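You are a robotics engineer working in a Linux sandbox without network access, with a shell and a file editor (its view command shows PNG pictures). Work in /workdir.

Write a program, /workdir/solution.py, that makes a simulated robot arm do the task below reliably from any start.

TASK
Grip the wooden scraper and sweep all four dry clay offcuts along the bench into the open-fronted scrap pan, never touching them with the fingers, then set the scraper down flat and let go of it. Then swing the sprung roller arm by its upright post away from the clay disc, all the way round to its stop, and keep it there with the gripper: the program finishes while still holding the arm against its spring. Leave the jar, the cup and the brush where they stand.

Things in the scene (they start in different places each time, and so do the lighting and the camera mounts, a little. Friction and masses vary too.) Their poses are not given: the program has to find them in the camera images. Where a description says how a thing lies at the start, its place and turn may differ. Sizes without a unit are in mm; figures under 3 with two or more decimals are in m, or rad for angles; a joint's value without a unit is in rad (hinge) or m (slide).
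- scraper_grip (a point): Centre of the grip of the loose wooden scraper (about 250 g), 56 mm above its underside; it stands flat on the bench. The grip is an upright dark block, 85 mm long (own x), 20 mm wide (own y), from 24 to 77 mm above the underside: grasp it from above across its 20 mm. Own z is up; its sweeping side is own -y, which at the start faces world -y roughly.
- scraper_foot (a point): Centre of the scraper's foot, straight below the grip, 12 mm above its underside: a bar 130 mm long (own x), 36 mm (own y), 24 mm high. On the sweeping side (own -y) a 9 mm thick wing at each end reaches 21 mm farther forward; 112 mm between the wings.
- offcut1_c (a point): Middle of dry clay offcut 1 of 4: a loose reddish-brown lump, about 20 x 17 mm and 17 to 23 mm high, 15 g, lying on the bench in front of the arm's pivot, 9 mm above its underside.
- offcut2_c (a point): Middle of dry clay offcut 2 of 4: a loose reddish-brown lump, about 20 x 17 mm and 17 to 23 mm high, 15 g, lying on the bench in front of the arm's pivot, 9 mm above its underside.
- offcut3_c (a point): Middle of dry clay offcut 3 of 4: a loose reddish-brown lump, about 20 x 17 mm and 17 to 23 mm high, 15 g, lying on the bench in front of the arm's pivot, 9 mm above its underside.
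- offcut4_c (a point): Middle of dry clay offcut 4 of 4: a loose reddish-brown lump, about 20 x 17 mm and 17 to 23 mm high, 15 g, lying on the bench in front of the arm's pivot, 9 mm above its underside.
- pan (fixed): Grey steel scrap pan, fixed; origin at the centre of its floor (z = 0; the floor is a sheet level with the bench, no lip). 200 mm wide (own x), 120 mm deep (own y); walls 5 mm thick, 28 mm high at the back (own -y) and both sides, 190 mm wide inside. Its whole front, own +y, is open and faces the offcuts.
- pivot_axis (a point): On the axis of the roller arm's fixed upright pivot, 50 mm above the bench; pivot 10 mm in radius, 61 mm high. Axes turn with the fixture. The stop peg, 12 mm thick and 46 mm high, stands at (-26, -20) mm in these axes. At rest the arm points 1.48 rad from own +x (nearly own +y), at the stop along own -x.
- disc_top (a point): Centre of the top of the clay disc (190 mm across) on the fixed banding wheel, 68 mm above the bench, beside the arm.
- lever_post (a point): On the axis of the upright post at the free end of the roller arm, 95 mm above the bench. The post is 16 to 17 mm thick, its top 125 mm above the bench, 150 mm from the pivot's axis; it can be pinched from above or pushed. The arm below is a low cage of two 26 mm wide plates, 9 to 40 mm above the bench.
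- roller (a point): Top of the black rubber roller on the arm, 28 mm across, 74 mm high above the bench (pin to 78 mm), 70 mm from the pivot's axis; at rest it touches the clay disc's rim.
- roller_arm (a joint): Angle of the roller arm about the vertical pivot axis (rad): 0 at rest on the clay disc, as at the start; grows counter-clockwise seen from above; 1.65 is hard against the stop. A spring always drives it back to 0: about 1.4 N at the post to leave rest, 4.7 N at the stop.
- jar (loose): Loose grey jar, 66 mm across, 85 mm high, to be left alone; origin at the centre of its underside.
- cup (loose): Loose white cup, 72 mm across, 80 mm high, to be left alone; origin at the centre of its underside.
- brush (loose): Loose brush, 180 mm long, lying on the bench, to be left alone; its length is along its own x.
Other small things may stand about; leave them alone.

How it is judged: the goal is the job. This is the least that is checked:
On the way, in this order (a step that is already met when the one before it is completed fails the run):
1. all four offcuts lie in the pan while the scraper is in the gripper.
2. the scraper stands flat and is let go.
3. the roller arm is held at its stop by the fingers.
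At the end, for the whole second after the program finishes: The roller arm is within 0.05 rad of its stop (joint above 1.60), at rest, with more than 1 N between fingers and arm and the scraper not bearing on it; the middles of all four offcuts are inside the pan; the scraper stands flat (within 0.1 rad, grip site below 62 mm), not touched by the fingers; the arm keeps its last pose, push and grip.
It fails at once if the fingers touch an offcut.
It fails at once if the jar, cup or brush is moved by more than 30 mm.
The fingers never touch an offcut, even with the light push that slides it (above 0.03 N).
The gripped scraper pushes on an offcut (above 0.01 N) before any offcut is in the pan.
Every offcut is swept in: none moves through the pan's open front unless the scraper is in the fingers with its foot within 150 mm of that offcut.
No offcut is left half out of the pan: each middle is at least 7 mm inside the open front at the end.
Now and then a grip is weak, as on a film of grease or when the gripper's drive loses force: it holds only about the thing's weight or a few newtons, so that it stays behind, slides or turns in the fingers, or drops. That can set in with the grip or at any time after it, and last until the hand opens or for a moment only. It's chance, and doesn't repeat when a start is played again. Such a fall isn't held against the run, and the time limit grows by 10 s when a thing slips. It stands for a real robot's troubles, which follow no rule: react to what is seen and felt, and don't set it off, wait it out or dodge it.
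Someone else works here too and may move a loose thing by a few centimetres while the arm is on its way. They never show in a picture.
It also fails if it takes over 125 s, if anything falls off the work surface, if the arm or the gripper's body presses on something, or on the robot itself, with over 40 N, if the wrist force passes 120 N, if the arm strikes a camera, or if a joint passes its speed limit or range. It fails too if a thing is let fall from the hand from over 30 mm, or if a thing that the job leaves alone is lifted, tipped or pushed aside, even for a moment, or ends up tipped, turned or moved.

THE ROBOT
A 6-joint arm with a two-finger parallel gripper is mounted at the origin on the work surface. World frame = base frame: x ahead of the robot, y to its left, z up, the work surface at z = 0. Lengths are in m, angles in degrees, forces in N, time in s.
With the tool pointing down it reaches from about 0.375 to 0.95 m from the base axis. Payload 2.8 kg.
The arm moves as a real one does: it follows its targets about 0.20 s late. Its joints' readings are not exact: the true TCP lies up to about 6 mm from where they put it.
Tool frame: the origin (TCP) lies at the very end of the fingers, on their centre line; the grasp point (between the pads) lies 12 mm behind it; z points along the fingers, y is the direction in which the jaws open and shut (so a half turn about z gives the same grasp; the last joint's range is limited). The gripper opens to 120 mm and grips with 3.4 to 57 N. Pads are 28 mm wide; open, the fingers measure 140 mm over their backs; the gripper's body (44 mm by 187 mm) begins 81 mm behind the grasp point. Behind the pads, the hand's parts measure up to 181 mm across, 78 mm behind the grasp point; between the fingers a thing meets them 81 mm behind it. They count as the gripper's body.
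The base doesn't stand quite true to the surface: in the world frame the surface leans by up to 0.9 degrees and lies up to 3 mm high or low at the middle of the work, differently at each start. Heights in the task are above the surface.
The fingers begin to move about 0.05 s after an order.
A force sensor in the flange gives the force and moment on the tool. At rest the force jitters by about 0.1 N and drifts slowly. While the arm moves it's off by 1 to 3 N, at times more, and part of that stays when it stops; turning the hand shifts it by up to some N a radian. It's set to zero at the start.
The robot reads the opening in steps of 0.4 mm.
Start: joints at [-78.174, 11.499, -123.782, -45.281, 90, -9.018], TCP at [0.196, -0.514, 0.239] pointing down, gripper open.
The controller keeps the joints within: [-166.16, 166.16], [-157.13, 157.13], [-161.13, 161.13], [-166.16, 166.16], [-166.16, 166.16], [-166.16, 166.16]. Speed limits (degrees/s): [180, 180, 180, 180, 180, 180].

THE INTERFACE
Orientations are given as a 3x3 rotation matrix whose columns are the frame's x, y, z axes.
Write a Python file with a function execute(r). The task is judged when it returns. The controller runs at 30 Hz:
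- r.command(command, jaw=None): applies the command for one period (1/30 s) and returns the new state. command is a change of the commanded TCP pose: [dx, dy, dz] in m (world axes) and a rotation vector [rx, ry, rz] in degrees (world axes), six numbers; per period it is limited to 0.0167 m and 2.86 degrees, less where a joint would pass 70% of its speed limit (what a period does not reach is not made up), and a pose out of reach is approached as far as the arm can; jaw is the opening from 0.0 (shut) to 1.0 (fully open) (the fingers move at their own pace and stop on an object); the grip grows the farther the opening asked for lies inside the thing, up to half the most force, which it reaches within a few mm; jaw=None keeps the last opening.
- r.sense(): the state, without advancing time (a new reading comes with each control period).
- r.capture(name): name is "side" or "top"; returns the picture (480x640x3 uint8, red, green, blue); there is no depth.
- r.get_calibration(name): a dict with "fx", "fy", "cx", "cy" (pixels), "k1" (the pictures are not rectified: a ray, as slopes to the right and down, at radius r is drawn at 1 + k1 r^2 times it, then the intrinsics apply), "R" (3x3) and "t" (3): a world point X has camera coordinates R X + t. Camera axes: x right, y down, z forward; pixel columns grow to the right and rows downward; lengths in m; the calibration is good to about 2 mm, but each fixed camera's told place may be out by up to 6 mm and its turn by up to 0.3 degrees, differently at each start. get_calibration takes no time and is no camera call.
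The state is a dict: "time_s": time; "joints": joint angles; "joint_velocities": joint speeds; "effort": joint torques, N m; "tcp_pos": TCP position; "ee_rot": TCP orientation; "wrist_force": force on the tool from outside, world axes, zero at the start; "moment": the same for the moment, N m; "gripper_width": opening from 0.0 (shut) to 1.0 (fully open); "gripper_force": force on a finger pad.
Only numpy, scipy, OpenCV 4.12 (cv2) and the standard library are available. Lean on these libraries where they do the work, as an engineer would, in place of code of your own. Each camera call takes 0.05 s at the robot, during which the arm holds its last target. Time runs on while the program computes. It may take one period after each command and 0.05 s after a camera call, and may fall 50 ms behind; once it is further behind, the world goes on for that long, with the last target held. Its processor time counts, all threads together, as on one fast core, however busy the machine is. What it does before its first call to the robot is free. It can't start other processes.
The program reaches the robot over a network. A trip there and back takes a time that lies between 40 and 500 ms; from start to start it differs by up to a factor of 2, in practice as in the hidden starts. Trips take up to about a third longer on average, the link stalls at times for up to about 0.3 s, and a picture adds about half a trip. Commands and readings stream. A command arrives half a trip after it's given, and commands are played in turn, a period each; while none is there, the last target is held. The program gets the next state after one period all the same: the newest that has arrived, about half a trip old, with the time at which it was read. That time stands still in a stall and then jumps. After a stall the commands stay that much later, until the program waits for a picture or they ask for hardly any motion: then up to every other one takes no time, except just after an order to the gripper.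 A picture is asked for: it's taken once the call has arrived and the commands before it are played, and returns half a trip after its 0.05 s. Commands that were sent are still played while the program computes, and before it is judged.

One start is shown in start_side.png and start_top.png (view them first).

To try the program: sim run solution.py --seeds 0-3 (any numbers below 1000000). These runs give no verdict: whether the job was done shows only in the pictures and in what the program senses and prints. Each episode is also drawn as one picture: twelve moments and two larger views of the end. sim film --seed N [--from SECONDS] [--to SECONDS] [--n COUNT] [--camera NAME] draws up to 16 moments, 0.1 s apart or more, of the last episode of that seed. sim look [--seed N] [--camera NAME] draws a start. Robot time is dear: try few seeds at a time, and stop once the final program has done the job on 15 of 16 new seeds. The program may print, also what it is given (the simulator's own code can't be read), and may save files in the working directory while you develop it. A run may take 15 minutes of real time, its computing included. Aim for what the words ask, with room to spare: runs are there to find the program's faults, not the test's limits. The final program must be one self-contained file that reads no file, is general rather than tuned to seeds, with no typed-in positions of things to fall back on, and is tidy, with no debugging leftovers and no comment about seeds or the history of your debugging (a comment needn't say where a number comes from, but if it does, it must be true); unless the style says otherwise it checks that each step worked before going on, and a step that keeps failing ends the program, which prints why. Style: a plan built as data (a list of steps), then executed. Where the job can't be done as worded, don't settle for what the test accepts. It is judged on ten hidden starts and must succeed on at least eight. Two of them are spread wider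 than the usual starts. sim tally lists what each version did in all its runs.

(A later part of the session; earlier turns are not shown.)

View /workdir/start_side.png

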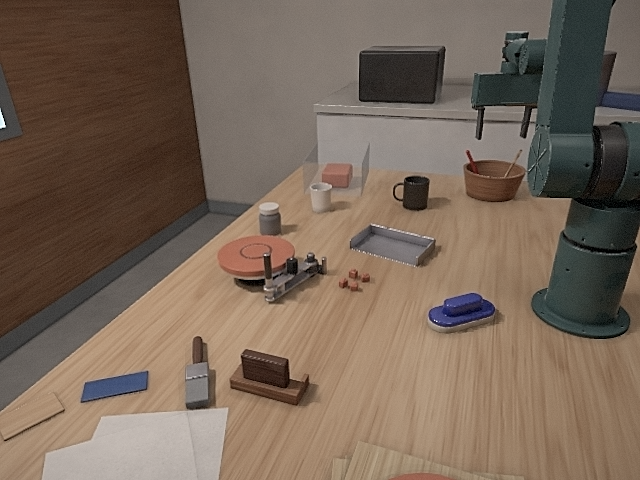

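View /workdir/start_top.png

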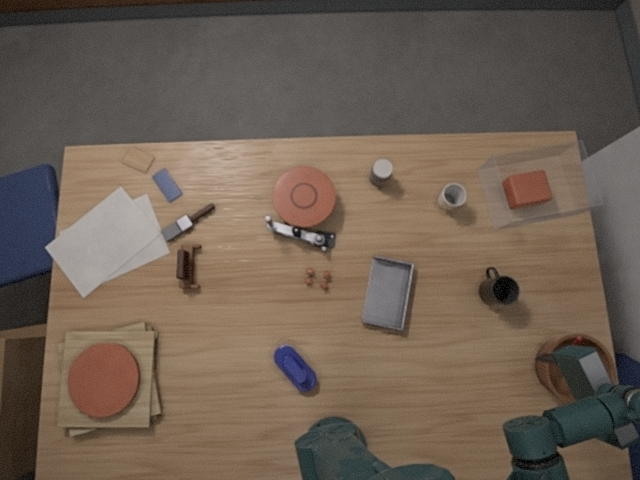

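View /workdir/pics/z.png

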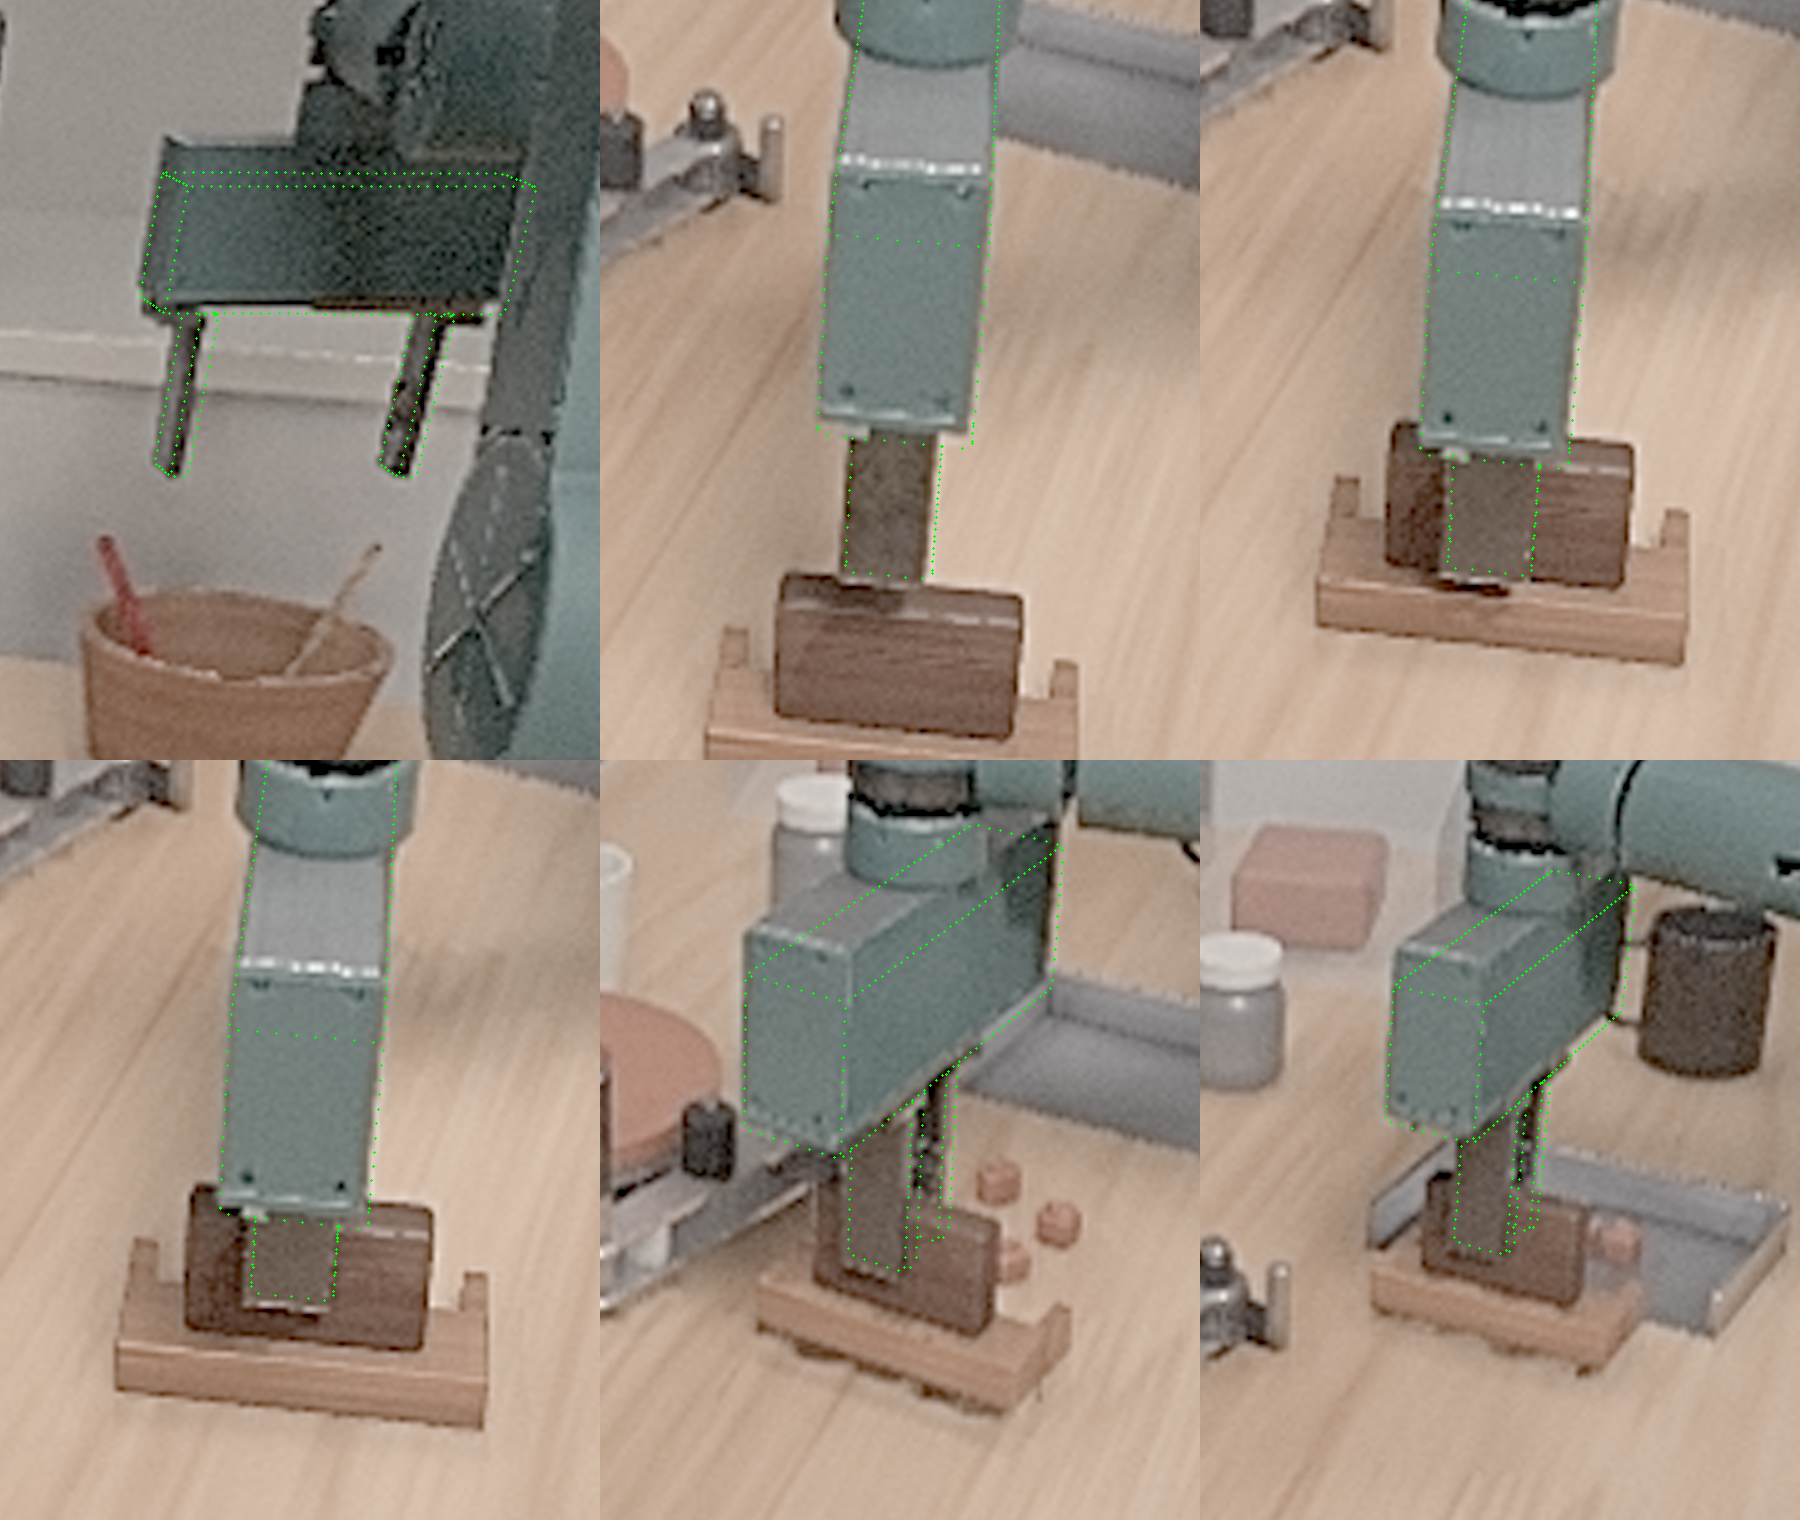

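```bash
cd /workdir; cat > dev/t3.py <<'E'
import sys;sys.path.insert(0,'/workdir')
from common import load
import pickle
src=open('/workdir/solution.py').read().replace("        if peak < 0.08 +","        if share>.15:print('(%.2f %.2f %s%s)'%(peak,share,(own(pan,points[window][lump][:,:2].mean(0))*1e3).round().astype(int),' C' if near_covered[window][lump].any() else ''),end=' ')\n        if peak < 0.08 +")
exec(src)
from t2 import Fake
for i in range(16):
    J=Job(Fake(load(i)));print(i,end=' ')
    try:J.survey()
    except Failure as e:print(e)
    print()
log,pics,cal=pickle.load(open('data/e1.pkl','rb'))
f=Fake({'cal':cal,'s':pics['start'][2],'top':[pics['start'][0]],'side':[pics['start'][1]]});J=Job(f);J.survey();print()
for n in pics:
    if n=='start':continue
    f.d.update(s=pics[n][2],top=[pics[n][0]],side=[pics[n][1]]);top,side=J.look('top','side');h=J.hand
    pose=h.pose;print(n,pose.round(4))
    for v,z in((top,0),(side,.016)):
        s=fit([v],hand_shape(h.opening),pose,x=.016,y=.016,z=z,blockers=[(WRIST,pose)]);print('  hand',((s.pose-pose)*1e3).round(1),s.strength.round(2))
    if n=='hover':
        J.sight_hand(top,side);print(J.frames.adjust().round(1));print(J.see_standing_scraper(side))
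    if n=='closed': J.in_hand=np.array([own(h.pose,J.scraper[:2])[0],-h.pose[3]]);print(J.in_hand)
    if J.in_hand is not None:
        e=J.held(h.pose);s=fit([side],SCRAPER,e,x=.024,z=.012,tilt=.12,blockers=[h.shape]);print('  grip',(own(e,s.pose[[0,1,3]])*1e3).round(1),round(s.tilt,3),s.strength.round(2),J.scraper_strength,e[3].round(4));J.see_offcuts(top,e);print()
E
OMP_NUM_THREADS=1 OPENBLAS_NUM_THREADS=1 python3 dev/t3.py
```

```text
0 (0.15 0.94 [-19 180]) (0.16 2.04 [  5 218]) (0.14 1.08 [ 25 160]) (0.18 1.09 [161 222] C) (0.14 0.37 [164 323] C) 
1 (0.17 0.70 [-20 234]) (0.17 0.89 [-12 175]) (0.17 0.87 [ 25 191]) (0.15 0.84 [ 28 233]) 
2 (0.16 0.98 [-48 175]) (0.16 0.87 [-48 227]) (0.15 0.68 [-14 229]) (0.15 0.66 [ -6 181]) (0.16 1.32 [144 245] C) 
3 (0.15 0.68 [-27 239]) (0.16 0.66 [-16 177]) (0.15 0.63 [  8 249]) (0.15 0.75 [ 18 190]) (0.16 1.43 [166 247] C) (0.06 0.16 [182 186]) 
4 (0.10 0.45 [-12 359] C) (0.17 2.07 [ 24 169]) (0.18 2.01 [ 33 221]) (0.15 0.53 [185 226] C) 
5 (0.21 0.78 [-44 248]) (0.19 1.64 [-21 193]) (0.17 1.18 [ -8 252]) (0.15 0.60 [116 274] C) (0.17 0.67 [118 379] C) 
6 (0.16 1.26 [-58 223]) (0.15 1.19 [-47 170]) (0.15 1.20 [-15 188]) (0.15 1.03 [-10 223]) (0.11 1.00 [140 227] C) (0.13 0.70 [125 358] C) (0.12 0.50 [179 393] C) 
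7 (0.10 0.19 [-107  333] C) (0.17 0.75 [-33 235]) (0.16 0.77 [-32 193]) (0.11 0.30 [ -7 341] C) (0.17 0.80 [  9 236]) (0.16 0.82 [ 13 199]) (0.12 0.38 [129 381] C) (0.19 1.46 [158 255] C) 
8 (0.16 1.18 [-45 241]) (0.16 1.12 [-43 186]) (0.16 1.13 [ -4 182]) (0.17 1.08 [  3 234]) (0.11 0.17 [116 301] C) (0.10 0.39 [127 262] C) (0.13 0.76 [145 375] C) 
9 (0.16 0.52 [-19 226]) (0.15 0.55 [-10 177]) (0.16 0.53 [ 25 224]) (0.14 0.66 [ 26 174]) (0.10 0.27 [145 366] C) 
10 (0.14 1.25 [ -9 171]) (0.15 1.24 [  2 228]) (0.15 1.17 [ 30 175]) (0.15 1.40 [ 39 224]) (0.12 0.62 [180 199] C) 
11 (0.15 0.78 [  1 204]) (0.14 0.91 [  4 252]) (0.14 1.31 [ 44 250]) (0.13 1.08 [ 43 196]) (0.10 0.15 [172 244] C) (0.12 0.52 [190 344] C) 
12 (0.15 1.23 [-39 250]) (0.16 2.45 [-11 194]) (0.15 1.18 [  4 255]) (0.12 0.28 [133 387] C) 
13 (0.14 1.56 [-32 195]) (0.12 0.66 [ -1 230]) (0.12 0.73 [  4 171]) (0.13 1.65 [152 248] C) 
14 (0.21 0.88 [ -7 183]) (0.18 0.88 [ -6 236]) (0.19 1.05 [ 37 184]) (0.18 1.07 [ 37 238]) (0.16 0.60 [172 232] C) (0.15 0.60 [187 395]) (0.21 0.34 [181 343] C) 5 offcuts show instead of 4

15 (0.10 0.18 [-191  397] C) (0.08 0.47 [-169  355] C) (0.12 0.39 [-86 352] C) (0.18 2.22 [-37 221]) (0.17 1.01 [  0 255]) (0.17 1.04 [  6 204]) (0.19 2.39 [135 343] C) 
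(0.15 0.93 [-19 180]) (0.16 2.16 [  5 219]) (0.14 1.04 [ 25 160]) (0.17 1.05 [162 221] C) (0.15 0.39 [165 324] C) 
hover [0.3967 0.3409 0.2202 0.1121]
  hand [1.9 9.  0.  0. ] 0.57
  hand [  7.  -17.5   0.   -9.2] 0.65
[-0.6 -0.8 -0.5  0.5 -0.7  0.7  0.3 -0.1  0.3 -0.8 -0.1 -0.3 -0.7  0.4
  0.5  0.3  1.   1.3  0.5  0.2 -0.1  0.2 -0.4 -0.2  0.2 -0.5 -0.  -0.
  0.  -0.   0.1  0.2 -0.1  0.1]
[0.39439862 0.33688767 0.21703293 0.        ]
down [0.398  0.3434 0.2203 0.0559]
  hand [0.8 0.2 0.  0. ] 0.59
  hand [ 0.9 -3.9  0.  -2. ] 0.6
closed [0.3977 0.3436 0.2202 0.0558]
  hand [ 1.1 -0.4  0.   0. ] 0.59
  hand [ 0.6 -2.7  0.  -1.2] 0.61
[-0.0047148  -0.05576885]
  grip [-0.4  0.   3.6] -0.008 0.6 0.6186593 0.0
(0.14 0.92 [-16 180]) (0.15 2.29 [  9 219]) (0.13 1.01 [ 29 160]) (0.16 0.52 [158 227] C) (0.11 0.34 [191 187] C) 
lift [0.3978 0.3437 0.2203 0.0679]
  hand [0.8 0.2 0.  0. ] 0.58
  hand [  2.7 -10.1   0.   -6.6] 0.6
  grip [-0.2 -0.   2.2] 0.0 0.63 0.6186593 0.0121
(0.14 0.92 [-16 180]) (0.15 2.33 [  9 219]) (0.13 1.06 [ 29 160]) (0.16 0.56 [157 228] C) (0.11 0.35 [192 186] C) 
behind [ 0.498   0.1213 -0.2     0.0689]
  hand [ 2.4 -3.1  0.   0. ] 0.56
  hand [  5.7 -14.    0.   -8.8] 0.55
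  grip [ 1.4 -0.   0.8] 0.0 0.49 0.6186593 0.0132
(0.15 0.97 [-16 180]) (0.16 2.11 [ 10 218]) (0.14 1.06 [ 29 161]) (0.07 0.19 [ 74 313]) (0.07 0.82 [116  84]) (0.16 0.97 [170 212] C) 
touch [ 0.5007  0.1213 -0.2     0.0531]
  hand [ 1.4 -3.1  0.   0. ] 0.55
  hand [  7.3 -22.5   0.  -13.4] 0.55
  grip [-0.8  0.   4.2] -0.003 0.5 0.6186593 -0.0026
(0.15 0.95 [-15 180]) (0.17 2.04 [ 10 218]) (0.14 1.08 [ 29 161]) (0.07 0.95 [115  88]) (0.17 0.79 [169 213] C) 
up [ 0.498   0.1214 -0.2001  0.0589]
  hand [ 2.7 -3.   0.   0. ] 0.56
  hand [  6.1 -16.1   0.   -9.6] 0.55
  grip [0.  0.  3.6] -0.003 0.48 0.6186593 0.0032
(0.15 0.94 [-16 180]) (0.16 2.08 [ 10 218]) (0.14 1.02 [ 29 161]) (0.07 0.94 [116  83]) (0.16 0.99 [169 214] C) 
in [ 0.4512 -0.1686 -0.17    0.0598]
  hand [ 2.8 -6.2  0.   0. ] 0.53
  hand [  3.1 -17.4   0.   -8.6] 0.57
  grip [-1.6 -0.   7.8] -0.016 0.55 0.6186593 0.0041
(-0.14 0.85 [-57 -53] C) (-0.14 0.52 [70 34] C) (0.17 0.75 [167 216] C) 
out [ 0.466  -0.0837 -0.17    0.0594]
  hand [ 2.9 -5.6  0.   0. ] 0.55
  hand [  6.  -21.9   0.  -10.6] 0.56
  grip [0.  0.  3.6] -0.005 0.51 0.6186593 0.0036
(0.09 1.29 [-18   2] C) (0.17 0.74 [167 216] C)
```

```bash
cd /workdir; cat > dev/t4.py <<'E'
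import sys;sys.path.insert(0,'/workdir')
from common import load
import pickle
from solution import *
from t1 import draw,crop
from t2 import Fake
log,pics,cal=pickle.load(open('data/e1.pkl','rb'))
f=Fake({'cal':cal,'s':pics['start'][2],'top':[pics['start'][0]],'side':[pics['start'][1]]});J=Job(f);J.survey()
out=[]
for n in ('hover','behind','in'):
    f.d.update(s=pics[n][2],top=[pics[n][0]],side=[pics[n][1]]);V=J.look('top','side');h=J.hand;pose=h.pose
    for v,k,pic in zip(V,(dict(y=.016),dict(z=.016)),pics[n]):
        s=fit([v],hand_shape(h.opening),pose,x=.016,blockers=[(WRIST,pose)],**k);print(n,(s.pose-pose).round(4))
        im=cv2.resize(pic,None,fx=5,fy=5,interpolation=cv2.INTER_CUBIC);draw(im,v,hand_shape(h.opening),s.pose,5,[(WRIST,s.pose)]);out.append(crop(im,v,s.pose,[0,0,.11],5,290,290))
a=np.vstack([np.hstack(out[::2]),np.hstack(out[1::2])])
rows=[]
ims=[(load(i)['top'][0],load(i)['cal']['top']) for i in (5,9,10,12,13,14)]+[(pics['out'][0],cal['top'])]
for pic,c in ims:
    v=View(Camera(c),pic);u=v.camera.project(np.array([.52,-.02,0])).astype(int);w=(slice(u[1]-45,u[1]+45),slice(u[0]-55,u[0]+69))
    rows.append(np.vstack([np.clip(100+800*x[w],0,255) for x in (v.red,v.red-.78*v.yellow)]))
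b=cv2.resize(np.hstack(rows),(a.shape[1],360)).astype(np.uint8)
cv2.imwrite('pics/z.png',np.vstack([a,np.dstack([b]*3)])[...,::-1])
E
OMP_NUM_THREADS=1 python3 dev/t4.py
```

View /workdir/pics/z.png

```text
hover [0.0019 0.009  0.     0.    ]
hover [0.0031 0.0007 0.     0.002 ]
behind [0.0043 0.0042 0.     0.    ]
behind [ 0.0055 -0.0011  0.     -0.0016]
in [0.0045 0.     0.     0.    ]
in [ 0.003  -0.0005  0.     -0.001 ]
```

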